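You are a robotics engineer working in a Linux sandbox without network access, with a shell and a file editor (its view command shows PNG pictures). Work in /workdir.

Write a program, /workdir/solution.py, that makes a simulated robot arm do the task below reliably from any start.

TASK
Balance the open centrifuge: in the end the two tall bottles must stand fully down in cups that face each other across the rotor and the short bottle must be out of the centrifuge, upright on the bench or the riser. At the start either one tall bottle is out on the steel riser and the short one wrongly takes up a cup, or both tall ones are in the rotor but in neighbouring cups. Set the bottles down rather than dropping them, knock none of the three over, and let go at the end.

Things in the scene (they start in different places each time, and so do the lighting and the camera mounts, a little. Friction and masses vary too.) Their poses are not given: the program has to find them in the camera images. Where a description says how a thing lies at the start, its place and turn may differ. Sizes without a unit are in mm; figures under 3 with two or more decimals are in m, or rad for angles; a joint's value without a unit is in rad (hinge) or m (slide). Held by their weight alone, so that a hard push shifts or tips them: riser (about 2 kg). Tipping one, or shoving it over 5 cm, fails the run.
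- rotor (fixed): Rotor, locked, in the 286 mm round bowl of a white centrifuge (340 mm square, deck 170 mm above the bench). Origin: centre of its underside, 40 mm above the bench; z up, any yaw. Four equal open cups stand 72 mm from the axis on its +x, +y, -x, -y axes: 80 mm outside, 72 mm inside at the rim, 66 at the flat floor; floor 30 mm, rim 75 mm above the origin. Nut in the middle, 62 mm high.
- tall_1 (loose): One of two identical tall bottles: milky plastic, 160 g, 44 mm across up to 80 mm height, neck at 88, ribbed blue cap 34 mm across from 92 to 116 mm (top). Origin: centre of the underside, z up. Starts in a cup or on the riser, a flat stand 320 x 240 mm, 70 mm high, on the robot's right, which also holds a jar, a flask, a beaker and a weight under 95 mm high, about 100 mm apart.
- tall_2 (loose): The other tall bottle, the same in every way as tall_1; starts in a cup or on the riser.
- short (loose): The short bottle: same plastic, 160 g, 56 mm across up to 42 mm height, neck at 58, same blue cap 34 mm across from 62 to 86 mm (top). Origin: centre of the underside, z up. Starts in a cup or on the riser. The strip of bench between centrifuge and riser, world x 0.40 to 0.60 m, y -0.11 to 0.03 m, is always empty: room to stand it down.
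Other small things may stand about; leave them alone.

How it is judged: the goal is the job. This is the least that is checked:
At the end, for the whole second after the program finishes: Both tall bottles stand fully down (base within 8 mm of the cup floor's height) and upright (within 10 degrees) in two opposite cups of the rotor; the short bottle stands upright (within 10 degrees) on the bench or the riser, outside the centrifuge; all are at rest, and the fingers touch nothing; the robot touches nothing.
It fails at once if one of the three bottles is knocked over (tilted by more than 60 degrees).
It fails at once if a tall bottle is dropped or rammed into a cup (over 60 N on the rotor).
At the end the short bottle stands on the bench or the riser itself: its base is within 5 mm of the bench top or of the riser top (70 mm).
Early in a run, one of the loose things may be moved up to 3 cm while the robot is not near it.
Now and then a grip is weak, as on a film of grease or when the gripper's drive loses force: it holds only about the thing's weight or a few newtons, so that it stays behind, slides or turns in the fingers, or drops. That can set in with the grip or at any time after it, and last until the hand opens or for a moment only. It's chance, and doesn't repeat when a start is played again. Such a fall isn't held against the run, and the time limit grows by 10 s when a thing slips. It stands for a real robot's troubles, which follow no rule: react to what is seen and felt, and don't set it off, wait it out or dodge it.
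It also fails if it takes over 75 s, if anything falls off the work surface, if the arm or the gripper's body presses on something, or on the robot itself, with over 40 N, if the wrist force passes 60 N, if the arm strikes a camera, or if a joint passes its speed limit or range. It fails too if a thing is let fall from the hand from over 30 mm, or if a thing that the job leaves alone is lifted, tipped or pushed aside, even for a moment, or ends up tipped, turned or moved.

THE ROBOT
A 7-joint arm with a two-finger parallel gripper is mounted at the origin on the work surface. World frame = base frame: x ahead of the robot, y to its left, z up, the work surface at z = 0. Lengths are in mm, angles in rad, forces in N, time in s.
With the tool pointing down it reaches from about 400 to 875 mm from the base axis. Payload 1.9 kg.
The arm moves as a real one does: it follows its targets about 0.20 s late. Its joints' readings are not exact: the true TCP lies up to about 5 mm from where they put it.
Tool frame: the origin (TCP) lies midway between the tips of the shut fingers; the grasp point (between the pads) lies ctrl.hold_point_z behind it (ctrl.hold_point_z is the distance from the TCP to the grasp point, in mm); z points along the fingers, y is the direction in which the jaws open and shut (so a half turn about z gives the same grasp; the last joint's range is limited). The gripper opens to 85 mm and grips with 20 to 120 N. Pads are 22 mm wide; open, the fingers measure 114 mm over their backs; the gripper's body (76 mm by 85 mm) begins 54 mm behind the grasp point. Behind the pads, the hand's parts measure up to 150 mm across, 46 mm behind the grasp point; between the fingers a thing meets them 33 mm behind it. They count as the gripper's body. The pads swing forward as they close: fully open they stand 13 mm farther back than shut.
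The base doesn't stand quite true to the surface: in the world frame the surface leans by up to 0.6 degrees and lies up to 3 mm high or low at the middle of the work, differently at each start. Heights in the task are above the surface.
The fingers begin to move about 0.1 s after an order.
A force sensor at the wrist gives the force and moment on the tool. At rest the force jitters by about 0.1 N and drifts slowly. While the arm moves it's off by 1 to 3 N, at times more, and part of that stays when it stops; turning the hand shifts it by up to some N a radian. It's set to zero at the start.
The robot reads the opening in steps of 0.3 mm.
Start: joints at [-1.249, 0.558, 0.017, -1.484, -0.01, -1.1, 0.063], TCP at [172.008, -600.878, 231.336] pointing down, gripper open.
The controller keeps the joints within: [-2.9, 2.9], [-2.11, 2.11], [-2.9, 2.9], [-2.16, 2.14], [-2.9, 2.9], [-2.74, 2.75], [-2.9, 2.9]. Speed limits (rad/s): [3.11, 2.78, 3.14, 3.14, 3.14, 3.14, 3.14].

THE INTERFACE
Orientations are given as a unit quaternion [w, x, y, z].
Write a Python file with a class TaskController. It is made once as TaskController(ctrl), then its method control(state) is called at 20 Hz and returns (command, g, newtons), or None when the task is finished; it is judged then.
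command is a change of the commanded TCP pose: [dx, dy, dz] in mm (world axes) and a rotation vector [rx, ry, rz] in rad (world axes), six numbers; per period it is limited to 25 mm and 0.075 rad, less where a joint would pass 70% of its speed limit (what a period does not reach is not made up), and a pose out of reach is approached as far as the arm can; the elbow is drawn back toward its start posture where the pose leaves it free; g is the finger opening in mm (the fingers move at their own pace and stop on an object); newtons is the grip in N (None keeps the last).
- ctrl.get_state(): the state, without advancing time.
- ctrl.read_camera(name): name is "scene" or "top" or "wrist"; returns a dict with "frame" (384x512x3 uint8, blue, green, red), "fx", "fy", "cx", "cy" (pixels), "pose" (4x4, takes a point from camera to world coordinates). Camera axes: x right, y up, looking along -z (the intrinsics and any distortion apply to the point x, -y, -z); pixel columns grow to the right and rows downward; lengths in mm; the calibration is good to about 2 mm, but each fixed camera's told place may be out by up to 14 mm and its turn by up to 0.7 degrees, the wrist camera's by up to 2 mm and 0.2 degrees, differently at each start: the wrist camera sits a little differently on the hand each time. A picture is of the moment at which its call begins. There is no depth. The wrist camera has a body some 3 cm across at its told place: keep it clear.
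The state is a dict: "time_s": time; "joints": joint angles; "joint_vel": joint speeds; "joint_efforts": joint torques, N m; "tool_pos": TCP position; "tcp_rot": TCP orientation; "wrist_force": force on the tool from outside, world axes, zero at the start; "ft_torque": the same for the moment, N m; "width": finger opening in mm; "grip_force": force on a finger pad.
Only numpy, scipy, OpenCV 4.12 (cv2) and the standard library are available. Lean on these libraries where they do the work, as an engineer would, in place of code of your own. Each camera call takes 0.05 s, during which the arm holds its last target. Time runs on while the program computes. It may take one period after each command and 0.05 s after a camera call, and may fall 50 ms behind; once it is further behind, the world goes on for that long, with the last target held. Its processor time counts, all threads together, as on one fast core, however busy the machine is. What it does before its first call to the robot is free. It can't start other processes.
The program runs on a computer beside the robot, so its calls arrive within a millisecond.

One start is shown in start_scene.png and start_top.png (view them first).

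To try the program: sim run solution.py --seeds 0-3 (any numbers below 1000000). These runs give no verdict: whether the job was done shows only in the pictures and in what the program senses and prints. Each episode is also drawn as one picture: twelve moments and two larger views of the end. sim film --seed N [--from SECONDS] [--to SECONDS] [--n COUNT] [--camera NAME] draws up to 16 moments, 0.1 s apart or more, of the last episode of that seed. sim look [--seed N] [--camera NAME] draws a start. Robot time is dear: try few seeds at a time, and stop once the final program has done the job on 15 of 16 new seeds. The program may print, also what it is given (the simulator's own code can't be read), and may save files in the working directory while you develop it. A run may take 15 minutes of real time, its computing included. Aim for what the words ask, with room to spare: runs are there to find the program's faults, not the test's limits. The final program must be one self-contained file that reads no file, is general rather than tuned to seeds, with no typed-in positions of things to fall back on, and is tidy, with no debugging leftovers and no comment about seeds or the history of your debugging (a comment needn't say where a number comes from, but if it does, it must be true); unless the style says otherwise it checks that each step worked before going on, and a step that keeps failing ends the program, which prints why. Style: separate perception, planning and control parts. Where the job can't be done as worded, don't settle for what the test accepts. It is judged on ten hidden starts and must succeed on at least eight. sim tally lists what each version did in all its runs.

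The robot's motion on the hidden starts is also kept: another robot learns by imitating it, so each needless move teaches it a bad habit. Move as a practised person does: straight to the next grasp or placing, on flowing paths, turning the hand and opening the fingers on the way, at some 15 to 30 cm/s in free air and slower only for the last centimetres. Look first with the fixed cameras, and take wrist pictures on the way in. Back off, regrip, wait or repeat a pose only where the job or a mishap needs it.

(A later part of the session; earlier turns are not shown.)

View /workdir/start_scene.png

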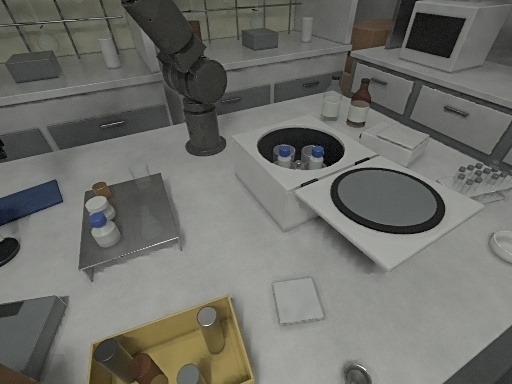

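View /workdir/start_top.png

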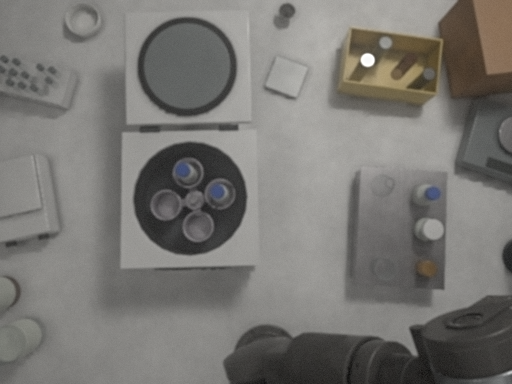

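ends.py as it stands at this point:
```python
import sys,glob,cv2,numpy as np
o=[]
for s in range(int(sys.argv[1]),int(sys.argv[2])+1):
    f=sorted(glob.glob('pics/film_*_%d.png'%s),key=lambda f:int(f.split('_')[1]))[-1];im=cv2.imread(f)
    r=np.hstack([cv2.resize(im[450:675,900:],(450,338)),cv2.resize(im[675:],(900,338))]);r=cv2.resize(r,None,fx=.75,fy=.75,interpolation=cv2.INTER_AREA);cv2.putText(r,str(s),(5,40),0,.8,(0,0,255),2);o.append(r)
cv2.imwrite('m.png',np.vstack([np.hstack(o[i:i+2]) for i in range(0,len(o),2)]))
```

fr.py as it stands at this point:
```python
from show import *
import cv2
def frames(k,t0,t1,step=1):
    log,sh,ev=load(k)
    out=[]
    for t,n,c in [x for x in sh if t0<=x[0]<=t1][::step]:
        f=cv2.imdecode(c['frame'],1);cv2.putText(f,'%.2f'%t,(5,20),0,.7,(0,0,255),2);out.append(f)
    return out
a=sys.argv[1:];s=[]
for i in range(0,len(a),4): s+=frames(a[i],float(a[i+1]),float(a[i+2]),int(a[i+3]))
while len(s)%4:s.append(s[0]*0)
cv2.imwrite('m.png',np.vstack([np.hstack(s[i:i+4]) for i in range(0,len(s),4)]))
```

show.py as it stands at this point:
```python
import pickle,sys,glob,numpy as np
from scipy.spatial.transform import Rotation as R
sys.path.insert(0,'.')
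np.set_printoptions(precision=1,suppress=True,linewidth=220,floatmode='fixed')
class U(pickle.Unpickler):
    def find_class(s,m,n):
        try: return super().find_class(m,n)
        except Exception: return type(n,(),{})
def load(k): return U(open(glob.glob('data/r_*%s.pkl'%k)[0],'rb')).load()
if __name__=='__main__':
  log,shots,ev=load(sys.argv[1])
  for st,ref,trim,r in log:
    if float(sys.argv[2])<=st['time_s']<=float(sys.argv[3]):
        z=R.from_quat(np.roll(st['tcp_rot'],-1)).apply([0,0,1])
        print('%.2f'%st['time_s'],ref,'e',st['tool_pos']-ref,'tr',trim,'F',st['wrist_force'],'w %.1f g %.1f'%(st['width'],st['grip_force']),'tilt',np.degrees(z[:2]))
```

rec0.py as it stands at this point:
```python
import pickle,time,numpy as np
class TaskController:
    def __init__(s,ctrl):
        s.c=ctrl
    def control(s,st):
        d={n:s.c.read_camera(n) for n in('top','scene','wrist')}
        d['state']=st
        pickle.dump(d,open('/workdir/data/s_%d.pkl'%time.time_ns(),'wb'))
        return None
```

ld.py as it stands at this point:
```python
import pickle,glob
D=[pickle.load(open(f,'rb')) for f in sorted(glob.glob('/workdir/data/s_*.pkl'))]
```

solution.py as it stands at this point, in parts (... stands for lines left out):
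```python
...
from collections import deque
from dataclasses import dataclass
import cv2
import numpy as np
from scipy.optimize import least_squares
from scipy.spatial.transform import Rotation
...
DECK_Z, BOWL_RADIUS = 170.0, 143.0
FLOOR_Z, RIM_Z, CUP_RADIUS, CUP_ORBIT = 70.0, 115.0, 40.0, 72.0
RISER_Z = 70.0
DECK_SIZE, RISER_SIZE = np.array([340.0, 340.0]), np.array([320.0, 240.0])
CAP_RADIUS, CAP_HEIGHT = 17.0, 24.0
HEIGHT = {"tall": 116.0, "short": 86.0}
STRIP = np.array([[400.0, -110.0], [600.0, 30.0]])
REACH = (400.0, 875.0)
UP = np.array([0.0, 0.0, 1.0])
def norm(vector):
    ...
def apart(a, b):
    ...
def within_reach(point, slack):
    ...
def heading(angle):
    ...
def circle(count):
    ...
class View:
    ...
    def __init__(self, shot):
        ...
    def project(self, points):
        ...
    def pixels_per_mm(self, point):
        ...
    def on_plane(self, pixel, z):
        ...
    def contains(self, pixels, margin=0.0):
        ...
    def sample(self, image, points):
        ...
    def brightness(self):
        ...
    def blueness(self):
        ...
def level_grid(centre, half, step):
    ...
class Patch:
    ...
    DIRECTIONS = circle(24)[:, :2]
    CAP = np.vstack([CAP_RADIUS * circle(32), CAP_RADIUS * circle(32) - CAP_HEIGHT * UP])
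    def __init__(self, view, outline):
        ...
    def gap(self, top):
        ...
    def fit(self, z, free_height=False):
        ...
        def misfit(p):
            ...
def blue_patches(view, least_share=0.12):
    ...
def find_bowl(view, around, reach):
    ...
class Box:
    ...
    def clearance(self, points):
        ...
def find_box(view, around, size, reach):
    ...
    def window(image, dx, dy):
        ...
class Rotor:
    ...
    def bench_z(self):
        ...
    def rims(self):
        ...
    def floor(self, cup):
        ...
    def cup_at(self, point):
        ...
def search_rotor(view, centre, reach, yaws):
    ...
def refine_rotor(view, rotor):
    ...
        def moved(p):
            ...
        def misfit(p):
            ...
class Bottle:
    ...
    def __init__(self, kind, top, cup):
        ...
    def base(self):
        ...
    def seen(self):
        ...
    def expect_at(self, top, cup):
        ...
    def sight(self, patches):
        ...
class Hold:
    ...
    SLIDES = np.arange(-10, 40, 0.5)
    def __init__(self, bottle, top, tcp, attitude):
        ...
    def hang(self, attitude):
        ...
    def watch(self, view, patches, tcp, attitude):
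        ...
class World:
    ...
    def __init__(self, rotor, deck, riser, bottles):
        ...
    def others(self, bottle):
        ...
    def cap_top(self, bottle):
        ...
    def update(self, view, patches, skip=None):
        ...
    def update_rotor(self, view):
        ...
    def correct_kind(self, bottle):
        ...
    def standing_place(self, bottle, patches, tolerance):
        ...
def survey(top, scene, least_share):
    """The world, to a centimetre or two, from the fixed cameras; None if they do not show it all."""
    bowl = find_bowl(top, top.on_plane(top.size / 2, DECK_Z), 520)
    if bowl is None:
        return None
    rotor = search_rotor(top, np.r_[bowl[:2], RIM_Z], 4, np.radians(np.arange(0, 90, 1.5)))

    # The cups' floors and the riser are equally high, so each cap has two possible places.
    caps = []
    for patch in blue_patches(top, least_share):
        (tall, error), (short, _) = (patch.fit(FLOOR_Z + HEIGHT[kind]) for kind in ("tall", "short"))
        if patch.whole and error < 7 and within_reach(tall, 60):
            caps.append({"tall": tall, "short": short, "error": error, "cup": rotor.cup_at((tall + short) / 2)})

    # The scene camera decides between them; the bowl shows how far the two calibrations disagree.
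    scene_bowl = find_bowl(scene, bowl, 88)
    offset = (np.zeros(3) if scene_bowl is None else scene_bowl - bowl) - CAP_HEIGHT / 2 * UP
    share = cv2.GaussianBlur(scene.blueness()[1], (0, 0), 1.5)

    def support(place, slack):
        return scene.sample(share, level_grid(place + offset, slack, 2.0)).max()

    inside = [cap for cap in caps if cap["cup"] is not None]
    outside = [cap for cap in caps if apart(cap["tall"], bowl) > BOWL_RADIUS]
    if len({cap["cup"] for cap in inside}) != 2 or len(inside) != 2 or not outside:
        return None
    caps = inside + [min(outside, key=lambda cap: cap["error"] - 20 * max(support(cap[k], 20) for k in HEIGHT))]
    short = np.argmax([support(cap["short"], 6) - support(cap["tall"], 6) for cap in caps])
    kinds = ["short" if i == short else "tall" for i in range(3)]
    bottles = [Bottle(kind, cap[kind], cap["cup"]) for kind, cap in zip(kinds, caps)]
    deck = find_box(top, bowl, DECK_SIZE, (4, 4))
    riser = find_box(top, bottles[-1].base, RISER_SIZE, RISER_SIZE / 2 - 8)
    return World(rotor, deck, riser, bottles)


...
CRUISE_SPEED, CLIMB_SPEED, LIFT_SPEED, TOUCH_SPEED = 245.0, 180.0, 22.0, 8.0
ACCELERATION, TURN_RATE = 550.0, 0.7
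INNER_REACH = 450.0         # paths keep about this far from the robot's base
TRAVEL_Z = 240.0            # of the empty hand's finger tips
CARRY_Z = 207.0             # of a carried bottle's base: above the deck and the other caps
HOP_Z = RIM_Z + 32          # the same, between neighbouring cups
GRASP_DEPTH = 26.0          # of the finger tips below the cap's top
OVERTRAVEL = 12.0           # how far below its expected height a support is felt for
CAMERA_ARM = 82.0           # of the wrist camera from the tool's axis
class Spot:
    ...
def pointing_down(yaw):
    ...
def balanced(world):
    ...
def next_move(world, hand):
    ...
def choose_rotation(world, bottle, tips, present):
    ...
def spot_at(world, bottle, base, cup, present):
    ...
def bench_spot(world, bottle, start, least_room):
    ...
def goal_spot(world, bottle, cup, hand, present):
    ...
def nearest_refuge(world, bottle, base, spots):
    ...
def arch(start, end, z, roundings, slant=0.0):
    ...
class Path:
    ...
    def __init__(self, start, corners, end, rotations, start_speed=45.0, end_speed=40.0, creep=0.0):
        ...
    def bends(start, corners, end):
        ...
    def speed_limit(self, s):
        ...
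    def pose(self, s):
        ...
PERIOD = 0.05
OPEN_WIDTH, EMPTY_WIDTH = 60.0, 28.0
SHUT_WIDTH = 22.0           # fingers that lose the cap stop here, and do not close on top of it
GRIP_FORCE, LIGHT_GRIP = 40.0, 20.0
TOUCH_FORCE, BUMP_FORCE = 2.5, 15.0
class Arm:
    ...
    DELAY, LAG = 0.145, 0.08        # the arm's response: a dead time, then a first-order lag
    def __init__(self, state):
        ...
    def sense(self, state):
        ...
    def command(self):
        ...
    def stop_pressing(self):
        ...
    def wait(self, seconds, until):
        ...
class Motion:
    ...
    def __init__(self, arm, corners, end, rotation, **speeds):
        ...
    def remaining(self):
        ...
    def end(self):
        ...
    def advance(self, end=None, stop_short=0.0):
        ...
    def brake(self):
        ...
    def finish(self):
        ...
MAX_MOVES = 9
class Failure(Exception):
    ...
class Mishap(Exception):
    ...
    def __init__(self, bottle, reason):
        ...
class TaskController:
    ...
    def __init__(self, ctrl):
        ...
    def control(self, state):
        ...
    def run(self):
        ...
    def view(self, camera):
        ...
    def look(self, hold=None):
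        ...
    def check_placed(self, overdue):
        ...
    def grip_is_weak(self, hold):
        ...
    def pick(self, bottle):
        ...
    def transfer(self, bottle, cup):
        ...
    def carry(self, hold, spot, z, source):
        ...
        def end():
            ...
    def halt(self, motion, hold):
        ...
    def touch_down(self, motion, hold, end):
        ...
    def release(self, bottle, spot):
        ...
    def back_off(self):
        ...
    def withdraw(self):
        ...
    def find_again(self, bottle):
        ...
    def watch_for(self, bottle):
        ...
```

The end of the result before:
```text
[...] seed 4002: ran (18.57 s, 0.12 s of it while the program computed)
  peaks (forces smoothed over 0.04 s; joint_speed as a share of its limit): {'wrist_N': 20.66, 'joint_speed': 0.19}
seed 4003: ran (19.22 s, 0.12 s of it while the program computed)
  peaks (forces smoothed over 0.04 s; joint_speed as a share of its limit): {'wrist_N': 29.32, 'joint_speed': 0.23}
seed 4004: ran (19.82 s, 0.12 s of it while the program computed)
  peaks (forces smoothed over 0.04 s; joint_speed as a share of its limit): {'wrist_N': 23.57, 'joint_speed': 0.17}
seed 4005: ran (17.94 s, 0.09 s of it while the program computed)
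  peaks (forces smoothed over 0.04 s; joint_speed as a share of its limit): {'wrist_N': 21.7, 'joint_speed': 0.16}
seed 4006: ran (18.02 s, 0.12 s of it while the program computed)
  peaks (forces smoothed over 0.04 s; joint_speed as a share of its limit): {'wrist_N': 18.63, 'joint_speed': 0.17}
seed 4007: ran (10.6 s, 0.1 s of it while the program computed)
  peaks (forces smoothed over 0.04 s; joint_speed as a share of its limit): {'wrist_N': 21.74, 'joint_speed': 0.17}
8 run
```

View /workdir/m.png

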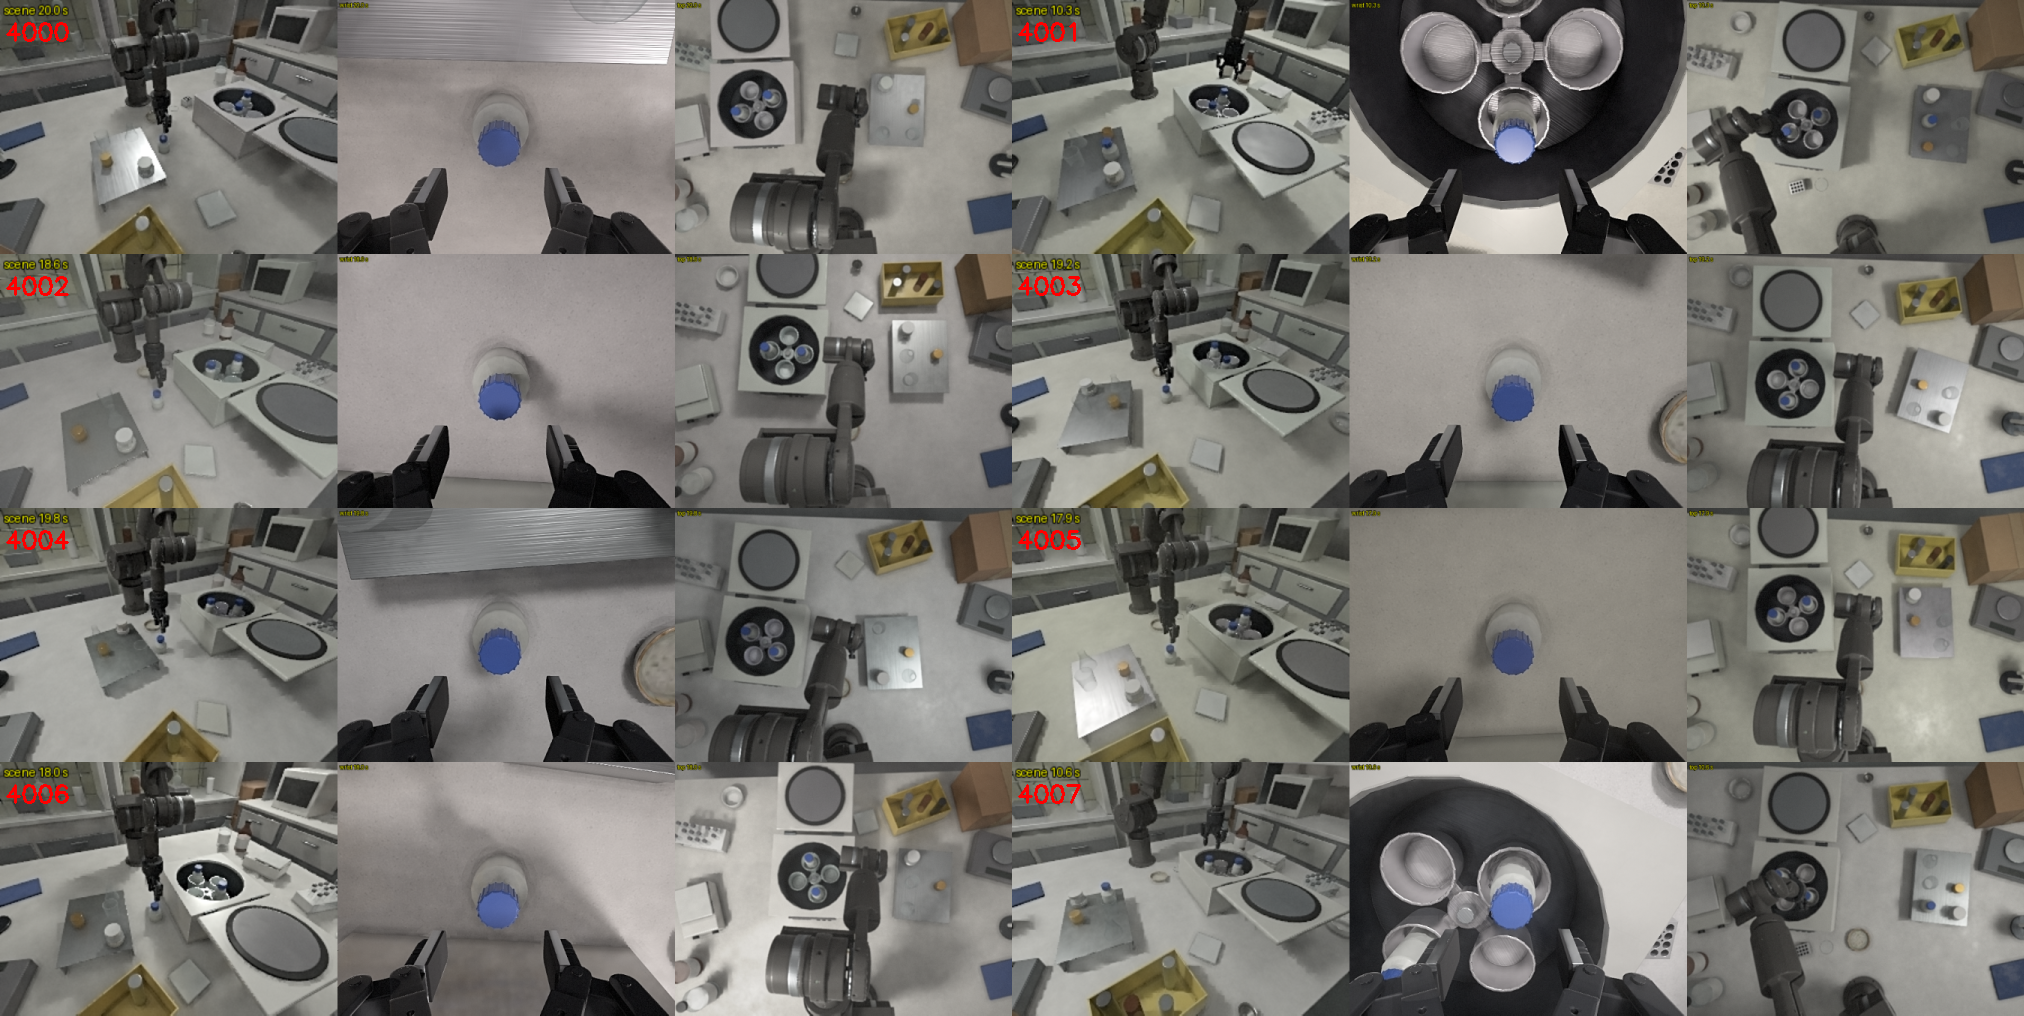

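```bash
cd /workdir; sim run solution.py --seeds 4008-4015 | grep -v drawn; python3 ends.py 4008 4015
```

View /workdir/m.png

```text
seed 4008: ran (18.03 s, 0.13 s of it while the program computed)
  peaks (forces smoothed over 0.04 s; joint_speed as a share of its limit): {'wrist_N': 22.31, 'joint_speed': 0.17}
seed 4009: ran (21.87 s, 0.12 s of it while the program computed)
  peaks (forces smoothed over 0.04 s; joint_speed as a share of its limit): {'wrist_N': 23.41, 'joint_speed': 0.18}
seed 4010: ran (19.33 s, 0.13 s of it while the program computed)
  peaks (forces smoothed over 0.04 s; joint_speed as a share of its limit): {'wrist_N': 25.94, 'joint_speed': 0.23}
seed 4011: ran (10.79 s, 0.14 s of it while the program computed)
  peaks (forces smoothed over 0.04 s; joint_speed as a share of its limit): {'wrist_N': 13.57, 'joint_speed': 0.19}
seed 4012: ran (19.15 s, 0.1 s of it while the program computed)
  peaks (forces smoothed over 0.04 s; joint_speed as a share of its limit): {'wrist_N': 20.56, 'joint_speed': 0.19}
seed 4013: ran (18.88 s, 0.13 s of it while the program computed)
  peaks (forces smoothed over 0.04 s; joint_speed as a share of its limit): {'wrist_N': 18.6, 'joint_speed': 0.16}
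seed 4014: stopped at 9.92 s: the force at the wrist passed 60 N (9.92 s, 0.12 s of it while the program computed)
  peaks (forces smoothed over 0.04 s; joint_speed as a share of its limit): {'wrist_N': 60.83, 'joint_speed': 0.16}
seed 4015: ran (11.05 s, 0.1 s of it while the program computed)
  peaks (forces smoothed over 0.04 s; joint_speed as a share of its limit): {'wrist_N': 12.18, 'joint_speed': 0.18}
8 run
```

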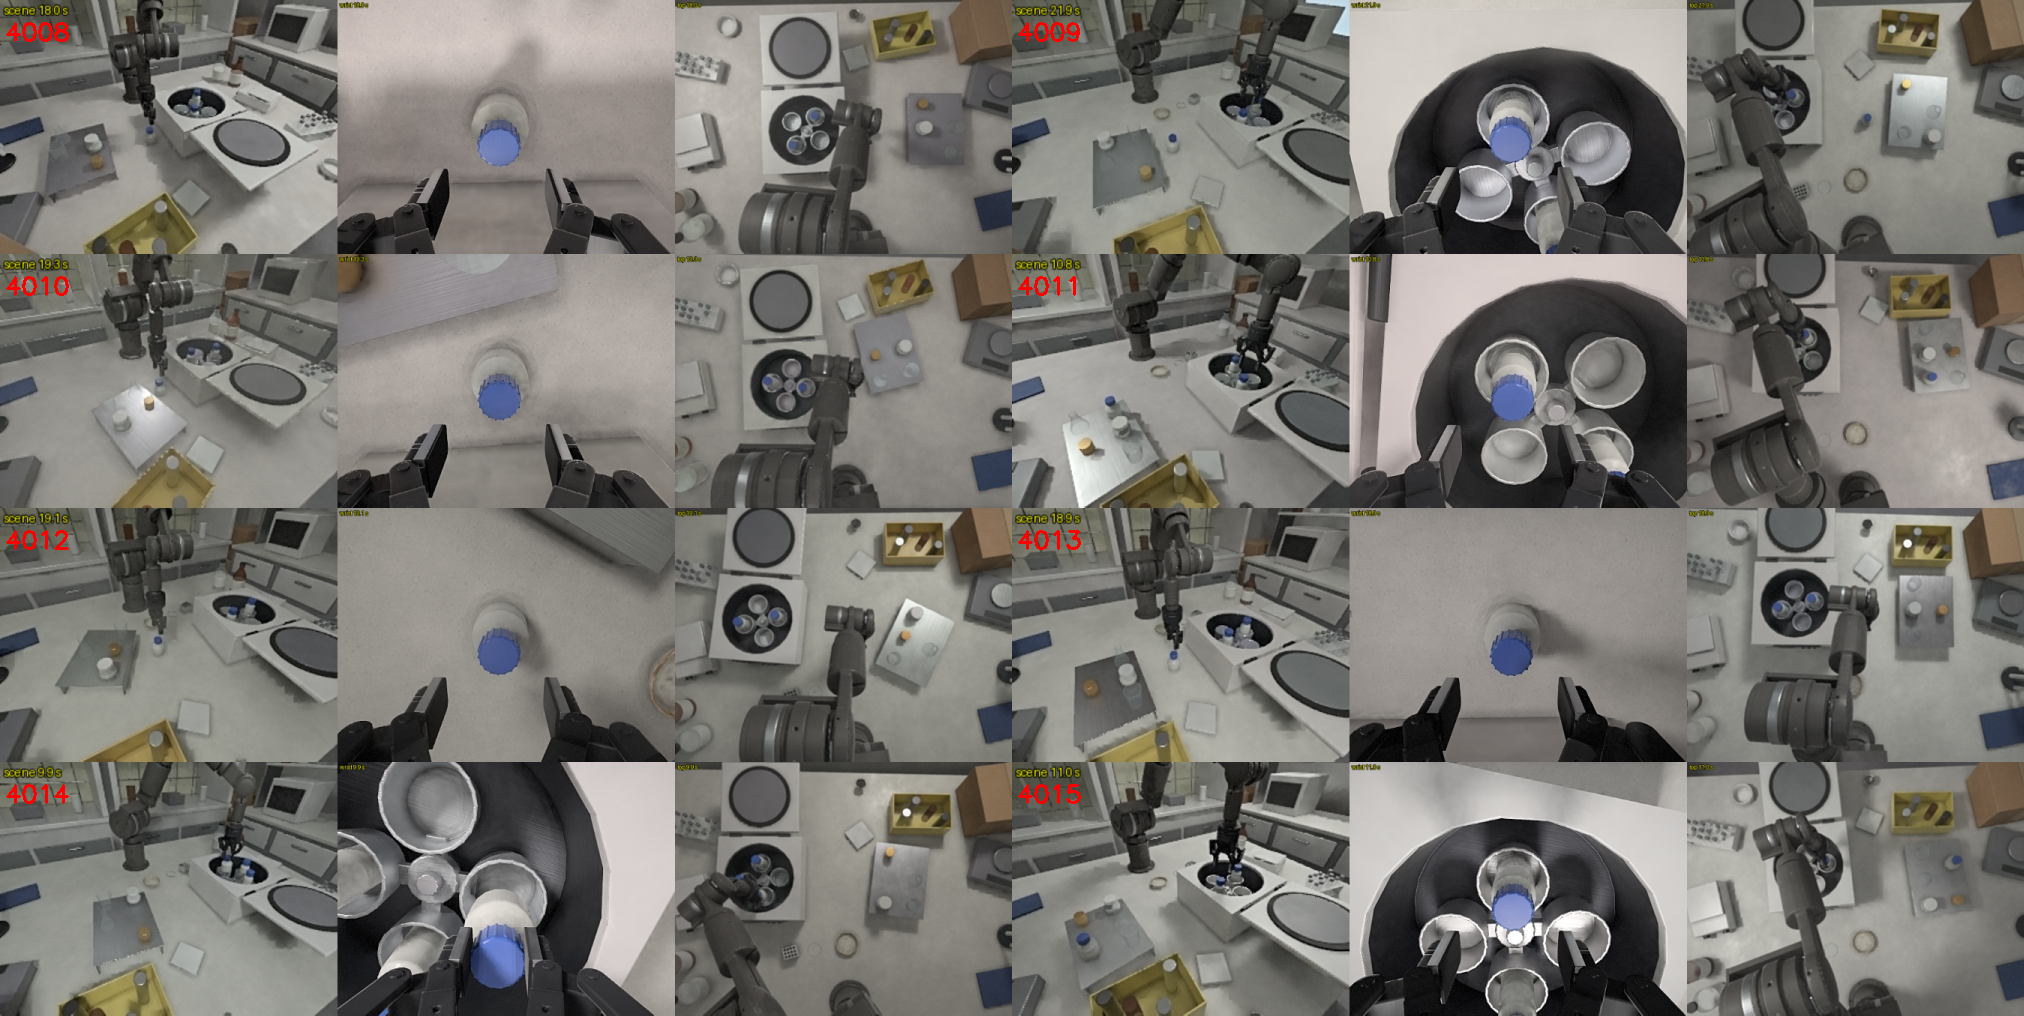

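```bash
cd /workdir; sim film --seed 4014 --from 3.2 --to 9.92 --n 16 --camera wrist;  sim film --seed 4014 --from 9.2 --to 9.92 --n 8 --camera wrist; cat > fG.py <<'E'

def OUT(s,r):
    t=s.t
    if t.hold is not None and t.st['tool_pos'][1]>100 and t.st['tool_pos'][2]<175: LOG(t.st['tool_pos'],t.st['wrist_force'],round(t.st['grip_force'],1),t.hold.slide,t.spot.base)
    if t.placed: t.steps=iter(())
    return r
E
cat solution.py fG.py wrap.py > devG.py; sim run devG.py --seeds 4014
```

```text
picture: /workdir/pics/part_2_4014.png
picture: /workdir/pics/part_3_4014.png
seed 4014: stopped at 9.90 s: the force at the wrist passed 60 N (9.9 s, 0.11 s of it while the program computed)
  peaks (forces smoothed over 0.04 s; joint_speed as a share of its limit): {'wrist_N': 60.72, 'joint_speed': 0.16}
  printed:
    0.00 pick tall [ 564.6 -138.2  186. ] None
    4.26  gripped True [-0.1 -1.9  1.7] top [ 553.  -142.7  170.3] n 6 wt 1.00 q7 1.1
    8.26  rim [ 1.7  5.1 50.7] match 0.71
seed 4014 drawn, picture: /workdir/pics/film_96_4014.png
1 run
```

View /workdir/pics/part_2_4014.png

```bash
cd /workdir; cat > fG.py <<'E'

_sg=Bottle.sight
def _s(self,p):
    n=self.sightings[-1] if self.sightings else None;_sg(self,p)
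    if self.sightings and self.sightings[-1] is not n: LOG('sight',self.sightings[-1][0],round(self.sightings[-1][2],2),'->',self.top,len(self.sightings))
Bottle.sight=_s
def OUT(s,r):
    t=s.t
    if t.hold is not None and t.st['tool_pos'][2]>200: t.steps=iter(())
    return r
E
cat solution.py fG.py wrap.py > devG.py; sim run devG.py --seeds 4014 | tee o.txt; k=$(grep -o 'file [0-9]*' o.txt | cut -d' ' -f2); python3 fr.py $k 2.7 4.6 1; python3 show.py $k 3.7 4.8
```

View /workdir/m.png

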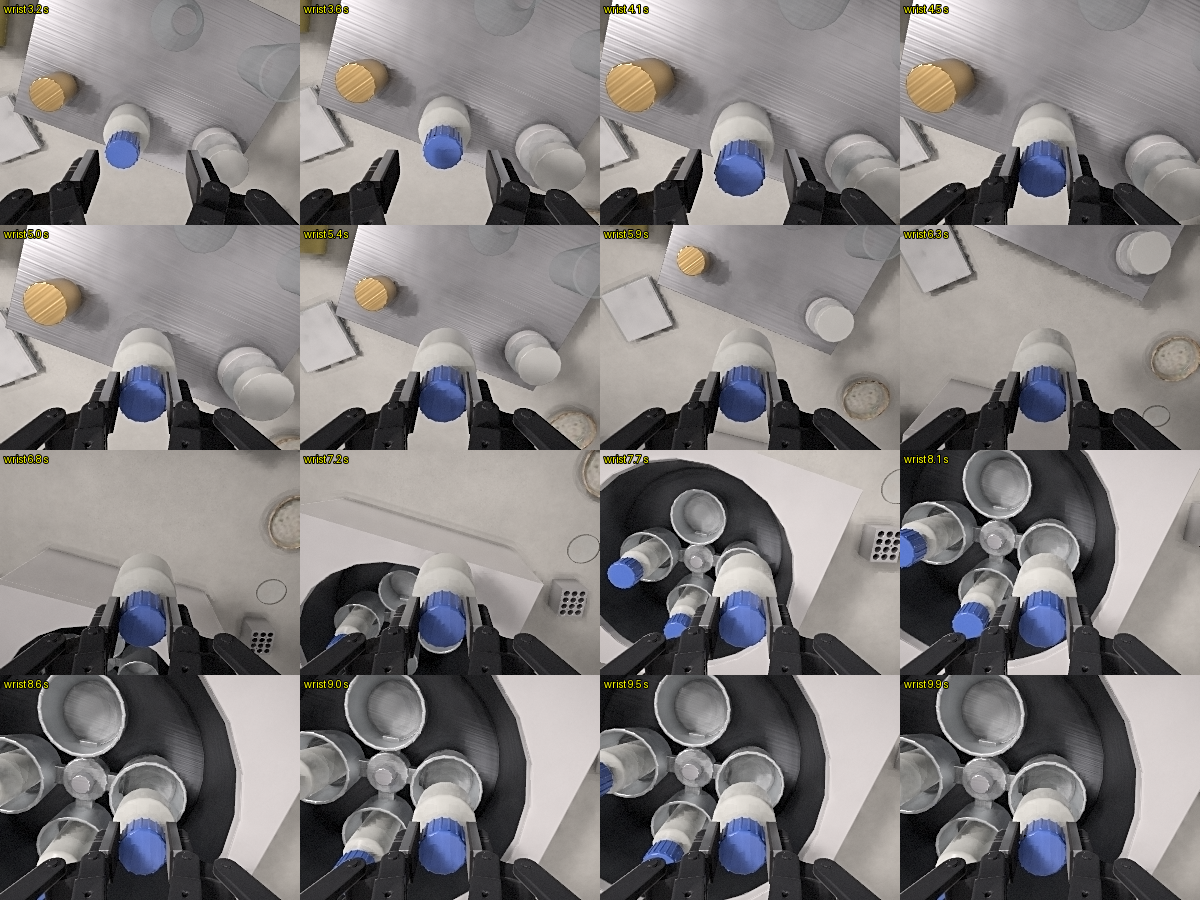

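```text
seed 4014: ran (6.65 s, 0.1 s of it while the program computed)
  peaks (forces smoothed over 0.04 s; joint_speed as a share of its limit): {'wrist_N': 13.14, 'joint_speed': 0.16}
  printed:
    0.00 pick tall [ 564.6 -138.2  186. ] None
    3.10 sight [ 552.2 -132.2  151.5] 1.0 -> [ 551.6 -151.1  183.1] 1
    3.20 sight [ 552.1 -133.9  154.5] 1.0 -> [ 552.3 -148.8  179.9] 2
    3.30 sight [ 552.  -133.9  154.6] 1.0 -> [ 552.7 -146.7  176.6] 3
    3.40 sight [ 551.9 -134.1  154.9] 1.0 -> [ 552.9 -144.9  173.7] 4
    3.50 sight [ 551.9 -134.4  155.4] 1.0 -> [ 553.  -143.6  171.8] 5
    3.60 sight [ 551.8 -134.5  155.4] 1.0 -> [ 553.  -142.8  170.4] 6
    4.25  gripped True [-0.1 -1.9  1.7] top [ 553.  -142.8  170.4] n 6 wt 1.00 q7 1.1
    5.35 end [('tall', 0, array([3.1, 4.3, 0. ])), ('short', 1, array([ 7. , 15.7,  0. ])), ('tall', None, array([ 553. , -142.8,   54.4]))]
    cpu max 0.013 q4min -1.78 file 40710466
seed 4014 drawn, picture: /workdir/pics/film_97_4014.png
1 run
3.70 [ 553.0 -143.1  149.1] e [ 1.3 -2.8 26.8] tr [-0.3  0.1 -0.3] F [ 0.1  0.3 -0.0] w 59.9 g 0.0 tilt [ 0.3 -0.0]
3.75 [ 553.0 -143.0  146.6] e [ 0.8 -2.2 23.3] tr [-0.3  0.1 -0.3] F [ 0.4  0.1 -0.1] w 59.9 g 0.0 tilt [ 0.2 -0.0]
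3.80 [ 553.0 -142.9  144.8] e [ 0.5 -1.7 19.1] tr [-0.3  0.1 -0.3] F [ 0.4 -0.5 -0.7] w 59.9 g 0.0 tilt [ 0.1 -0.0]
3.85 [ 553.0 -142.9  144.6] e [ 0.2 -1.2 13.8] tr [-0.3  0.1 -0.3] F [-0.5 -0.7 -0.5] w 59.9 g 0.0 tilt [ 0.0 -0.1]
3.90 [ 553.0 -142.9  144.5] e [-0.1 -0.9  9.3] tr [-0.3  0.1 -0.3] F [-0.0  0.2 -0.5] w 59.9 g 0.0 tilt [-0.0 -0.1]
3.95 [ 553.0 -142.9  144.5] e [-0.3 -0.8  5.8] tr [-0.3  0.1 -0.3] F [-0.1  0.3  0.1] w 59.9 g 0.0 tilt [-0.1 -0.1]
4.00 [ 553.0 -142.9  144.5] e [-0.4 -0.9  3.5] tr [-0.3  0.1 -0.3] F [-0.4 -0.3  0.4] w 59.9 g 0.0 tilt [-0.1 -0.2]
4.05 [ 553.0 -142.9  144.5] e [-0.4 -1.1  2.2] tr [-0.2  0.2 -0.4] F [ 0.0 -0.5  0.4] w 59.9 g 0.0 tilt [-0.1 -0.2]
4.10 [ 553.0 -142.9  144.5] e [-0.3 -1.3  1.7] tr [-0.2  0.2 -0.4] F [-0.2 -0.4  0.0] w 54.2 g 0.0 tilt [-0.1 -0.3]
4.15 [ 553.0 -142.9  144.5] e [-0.2 -1.6  1.5] tr [-0.2  0.3 -0.4] F [ 0.1 -0.3  0.2] w 46.8 g 0.0 tilt [-0.0 -0.3]
4.20 [ 553.0 -142.9  144.5] e [-0.2 -1.9  1.5] tr [-0.2  0.4 -0.5] F [ 0.2 -0.3  0.5] w 39.3 g 0.0 tilt [-0.0 -0.4]
4.25 [ 553.0 -142.9  146.7] e [-0.1 -1.9 -0.6] tr [-0.2  0.6 -0.7] F [-4.4 -0.8 21.2] w 32.2 g 39.7 tilt [ 0.0 -0.4]
4.35 [ 553.0 -142.9  150.1] e [-0.2 -1.9 -4.0] tr [-0.2  0.8 -0.8] F [ 1.7 -1.1 12.4] w 32.2 g 38.5 tilt [ 0.1 -0.4]
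4.45 [ 553.0 -142.9  155.0] e [-0.3 -1.7 -8.7] tr [-0.2  1.0 -0.9] F [ 1.7 -1.7 10.0] w 31.9 g 38.7 tilt [ 0.1 -0.4]
4.55 [ 553.0 -142.9  161.7] e [ -0.5  -1.5 -15.5] tr [-0.1  1.1 -0.8] F [ 1.0 -1.8  8.8] w 31.9 g 38.9 tilt [ 0.1 -0.4]
4.65 [ 553.0 -142.9  171.1] e [ -2.2  -0.7 -24.9] tr [ 0.2  1.1 -0.4] F [ 0.7 -0.8  3.9] w 31.9 g 39.2 tilt [-0.2 -0.3]
4.75 [ 553.0 -142.9  184.4] e [ -5.7   0.8 -36.2] tr [ 0.5  1.1 -0.1] F [-1.1 -0.4 -2.2] w 31.9 g 39.7 tilt [-0.7 -0.1]
```

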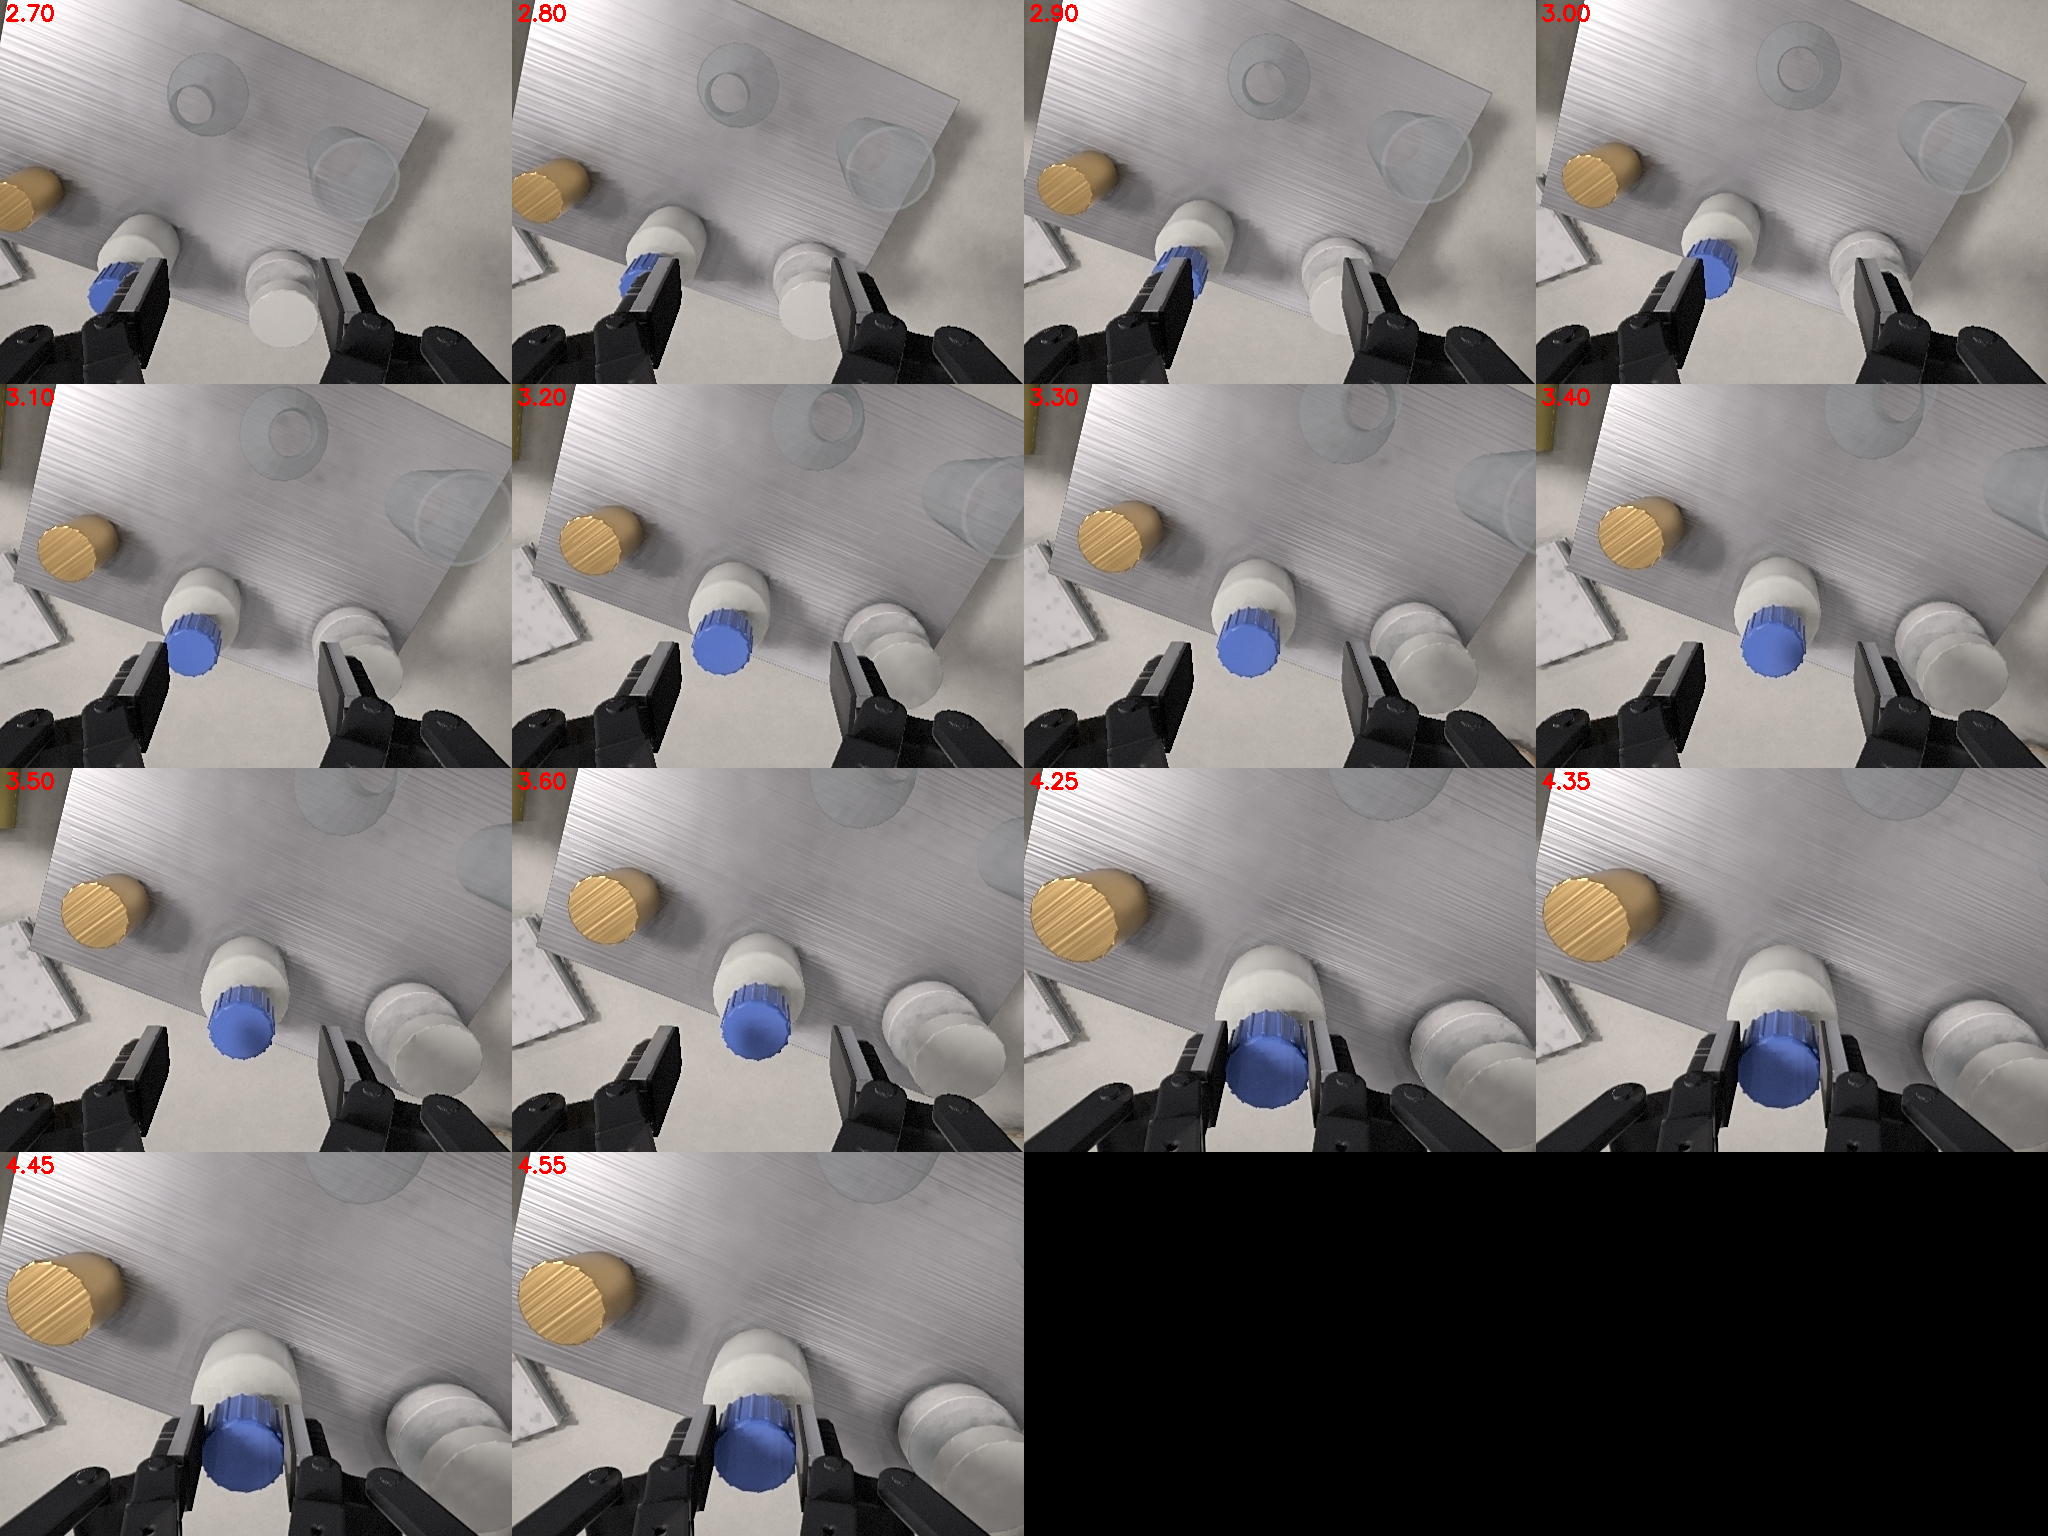

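```bash
cd /workdir; sim run rec0.py --seeds 4014 >/dev/null; sim run rec0.py --seeds 4009 >/dev/null; sim run rec0.py --seeds 5000-5029 | grep -c ran; cat > t11.py <<'E'
from ld import *
src=open('solution.py').read().replace("    kinds = [\"short\" if","    DBG.append((scene_bowl,bowl,caps,offset,[(support(c['short'],6),support(c['tall'],6)) for c in caps]))\n    kinds = [\"short\" if")
DBG=[];exec(src)
np.set_printoptions(precision=2,suppress=True,linewidth=200);ims=[]
for i,d in enumerate(D):
    sc=View(d['scene']);w=survey(View(d['top']),sc,.12);sb,b,caps,off,su=DBG[-1];su=np.array(su);odds=su[:,0]-su[:,1]
    m=np.sort(odds)[-1]-np.sort(odds)[-2]
    print(i,''.join(x.kind[0] for x in w.bottles),[x.cup for x in w.bottles],off.round(),su.ravel(),'%.2f'%m)
    f=sc.frame.copy()
    for p in sc.project(sb+143*circle(40)):cv2.circle(f,tuple(p.astype(int).tolist()),0,(0,255,0))
    for c in caps:
        for k,col in(('tall',(0,0,255)),('short',(0,255,255))):cv2.circle(f,tuple(sc.project(c[k]+off).round().astype(int).tolist()),1,col,-1)
    ims.append((m if i not in(16,17) else -1,cv2.resize(f[90:300,60:440],None,fx=1.7,fy=1.7)))
ims=[x[1] for x in sorted(ims,key=lambda x:x[0])[:9]]
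cv2.imwrite('m.png',np.vstack([np.hstack(ims[i:i+3]) for i in(0,3,6)]))
E
python3 t11.py
```

View /workdir/m.png

```text
30
0 tts [0, 1, None] [-24.   8. -12.] [ 0.01  0.24  0.    0.23  0.34 -0.16] 0.72
1 tst [3, 0, None] [ 22. -24. -12.] [0.06 0.38 0.37 0.21 0.05 0.33] 0.43
2 tts [3, 2, None] [-14.   0. -12.] [0.03 0.39 0.09 0.35 0.36 0.  ] 0.63
3 tts [3, 2, None] [  7.  -1. -12.] [-0.    0.42  0.05  0.4   0.34  0.2 ] 0.49
4 stt [3, 2, None] [ -4.   1. -12.] [0.37 0.11 0.07 0.34 0.16 0.37] 0.46
5 stt [3, 2, None] [ -5.   9. -12.] [ 0.32  0.22 -0.    0.29  0.06  0.18] 0.22
6 stt [0, 1, None] [  0.   8. -12.] [0.27 0.17 0.03 0.26 0.05 0.21] 0.25
7 tst [1, 2, None] [  0.  11. -12.] [-0.    0.36  0.24  0.19 -0.01  0.37] 0.41
8 tst [3, 0, None] [ 24.  -8. -12.] [-0.    0.26  0.25  0.13  0.01  0.16] 0.27
9 stt [2, 1, None] [-24.   1. -12.] [0.33 0.17 0.04 0.32 0.08 0.37] 0.44
10 stt [1, 2, None] [ -1.  17. -12.] [0.29 0.18 0.03 0.21 0.06 0.29] 0.29
11 stt [3, 2, None] [ 15. -13. -12.] [0.4  0.21 0.06 0.38 0.   0.32] 0.50
12 tts [2, 1, None] [-12. -12. -12.] [0.06 0.4  0.15 0.38 0.35 0.17] 0.41
13 tts [3, 2, None] [ 41. -46. -12.] [-0.04  0.18 -0.02  0.28 -0.02 -0.02] 0.22
14 stt [0, 1, None] [  2.  -9. -12.] [0.3  0.2  0.01 0.29 0.02 0.32] 0.38
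15 tts [0, 3, None] [ 15. -19. -12.] [-0.    0.42 -0.    0.43  0.36  0.31] 0.47
16 tst [0, 1, None] [  9. -22. -12.] [0.02 0.4  0.3  0.4  0.09 0.39] 0.21
17 tts [1, 2, None] [ 39. -38. -12.] [0.01 0.35 0.31 0.36 0.   0.  ] 0.05
18 stt [0, 3, None] [-15.  -1. -12.] [0.29 0.21 0.03 0.31 0.02 0.34] 0.36
19 tts [0, 1, None] [ 19. -49. -12.] [-0.02  0.35 -0.02  0.35 -0.   -0.  ] 0.37
20 tts [3, 2, None] [  1. -22. -12.] [0.04 0.32 0.09 0.31 0.26 0.11] 0.37
21 tts [0, 3, None] [ 16. -26. -12.] [-0.    0.36 -0.    0.36  0.34  0.21] 0.49
22 tst [3, 2, None] [  6.  -9. -12.] [-0.    0.37  0.38  0.29 -0.03  0.27] 0.38
23 stt [3, 0, None] [ 24.  13. -12.] [0.42 0.19 0.08 0.4  0.01 0.3 ] 0.52
24 tst [3, 0, None] [ 17.  -0. -12.] [ 0.01  0.41  0.39  0.3  -0.01  0.36] 0.46
25 stt [2, 1, None] [ -9.  13. -12.] [0.24 0.13 0.03 0.21 0.   0.31] 0.29
26 tts [0, 3, None] [ 18.   8. -12.] [0.   0.39 0.01 0.39 0.34 0.28] 0.44
27 tts [1, 2, None] [ 16.   8. -12.] [0.06 0.28 0.05 0.28 0.2  0.18] 0.24
28 tst [0, 3, None] [ -2.   5. -12.] [ 0.07  0.38  0.38  0.16 -0.03  0.28] 0.53
29 tst [0, 1, None] [-11.   2. -12.] [ 0.01  0.41  0.36  0.27 -0.02  0.33] 0.45
30 tst [3, 2, None] [ 13.  -1. -12.] [-0.    0.41  0.39  0.31  0.02  0.34] 0.40
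31 stt [3, 2, None] [ -8.  -2. -12.] [ 0.41  0.39 -0.01  0.42  0.    0.37] 0.39
32 tts [3, 2, None] [  3.   8. -12.] [0.04 0.38 0.05 0.38 0.31 0.08] 0.57
33 stt [0, 1, None] [ -2.   0. -12.] [ 0.3   0.11  0.06  0.3  -0.03  0.22] 0.43
34 tst [0, 1, None] [ -3. -31. -12.] [ 0.04  0.39  0.39  0.22 -0.02  0.28] 0.47
35 tst [3, 2, None] [-17.  12. -12.] [0.06 0.4  0.36 0.21 0.01 0.32] 0.45
36 tts [2, 1, None] [ 10.  18. -12.] [0.01 0.37 0.05 0.35 0.36 0.15] 0.52
37 tts [2, 1, None] [ -3. -22. -12.] [0.04 0.4  0.03 0.38 0.39 0.04] 0.71
38 stt [3, 0, None] [ 19. -34. -12.] [ 0.27  0.37 -0.01  0.31 -0.03  0.1 ] 0.03
39 tst [3, 2, None] [ -1.  -4. -12.] [0.08 0.38 0.33 0.17 0.21 0.37] 0.32
40 tts [0, 1, None] [ 24.  10. -12.] [ 0.01  0.25  0.01  0.2   0.34 -0.01] 0.54
41 stt [0, 1, None] [  1.  18. -12.] [ 0.39  0.28  0.01  0.38 -0.01  0.39] 0.48
42 tts [2, 1, None] [  8.  28. -12.] [0.04 0.37 0.05 0.34 0.28 0.17] 0.40
43 tts [3, 0, None] [ 10. -15. -12.] [-0.01  0.43  0.    0.42  0.37  0.29] 0.50
44 tts [3, 2, None] [  2.   2. -12.] [-0.01  0.39  0.02  0.38  0.33  0.15] 0.54
45 stt [3, 0, None] [-23.  18. -12.] [0.38 0.19 0.01 0.36 0.06 0.2 ] 0.32
46 tst [2, 1, None] [  7.   4. -12.] [0.03 0.43 0.42 0.33 0.05 0.4 ] 0.44
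47 tst [0, 1, None] [ -2.  17. -12.] [0.04 0.3  0.28 0.17 0.02 0.2 ] 0.30
```

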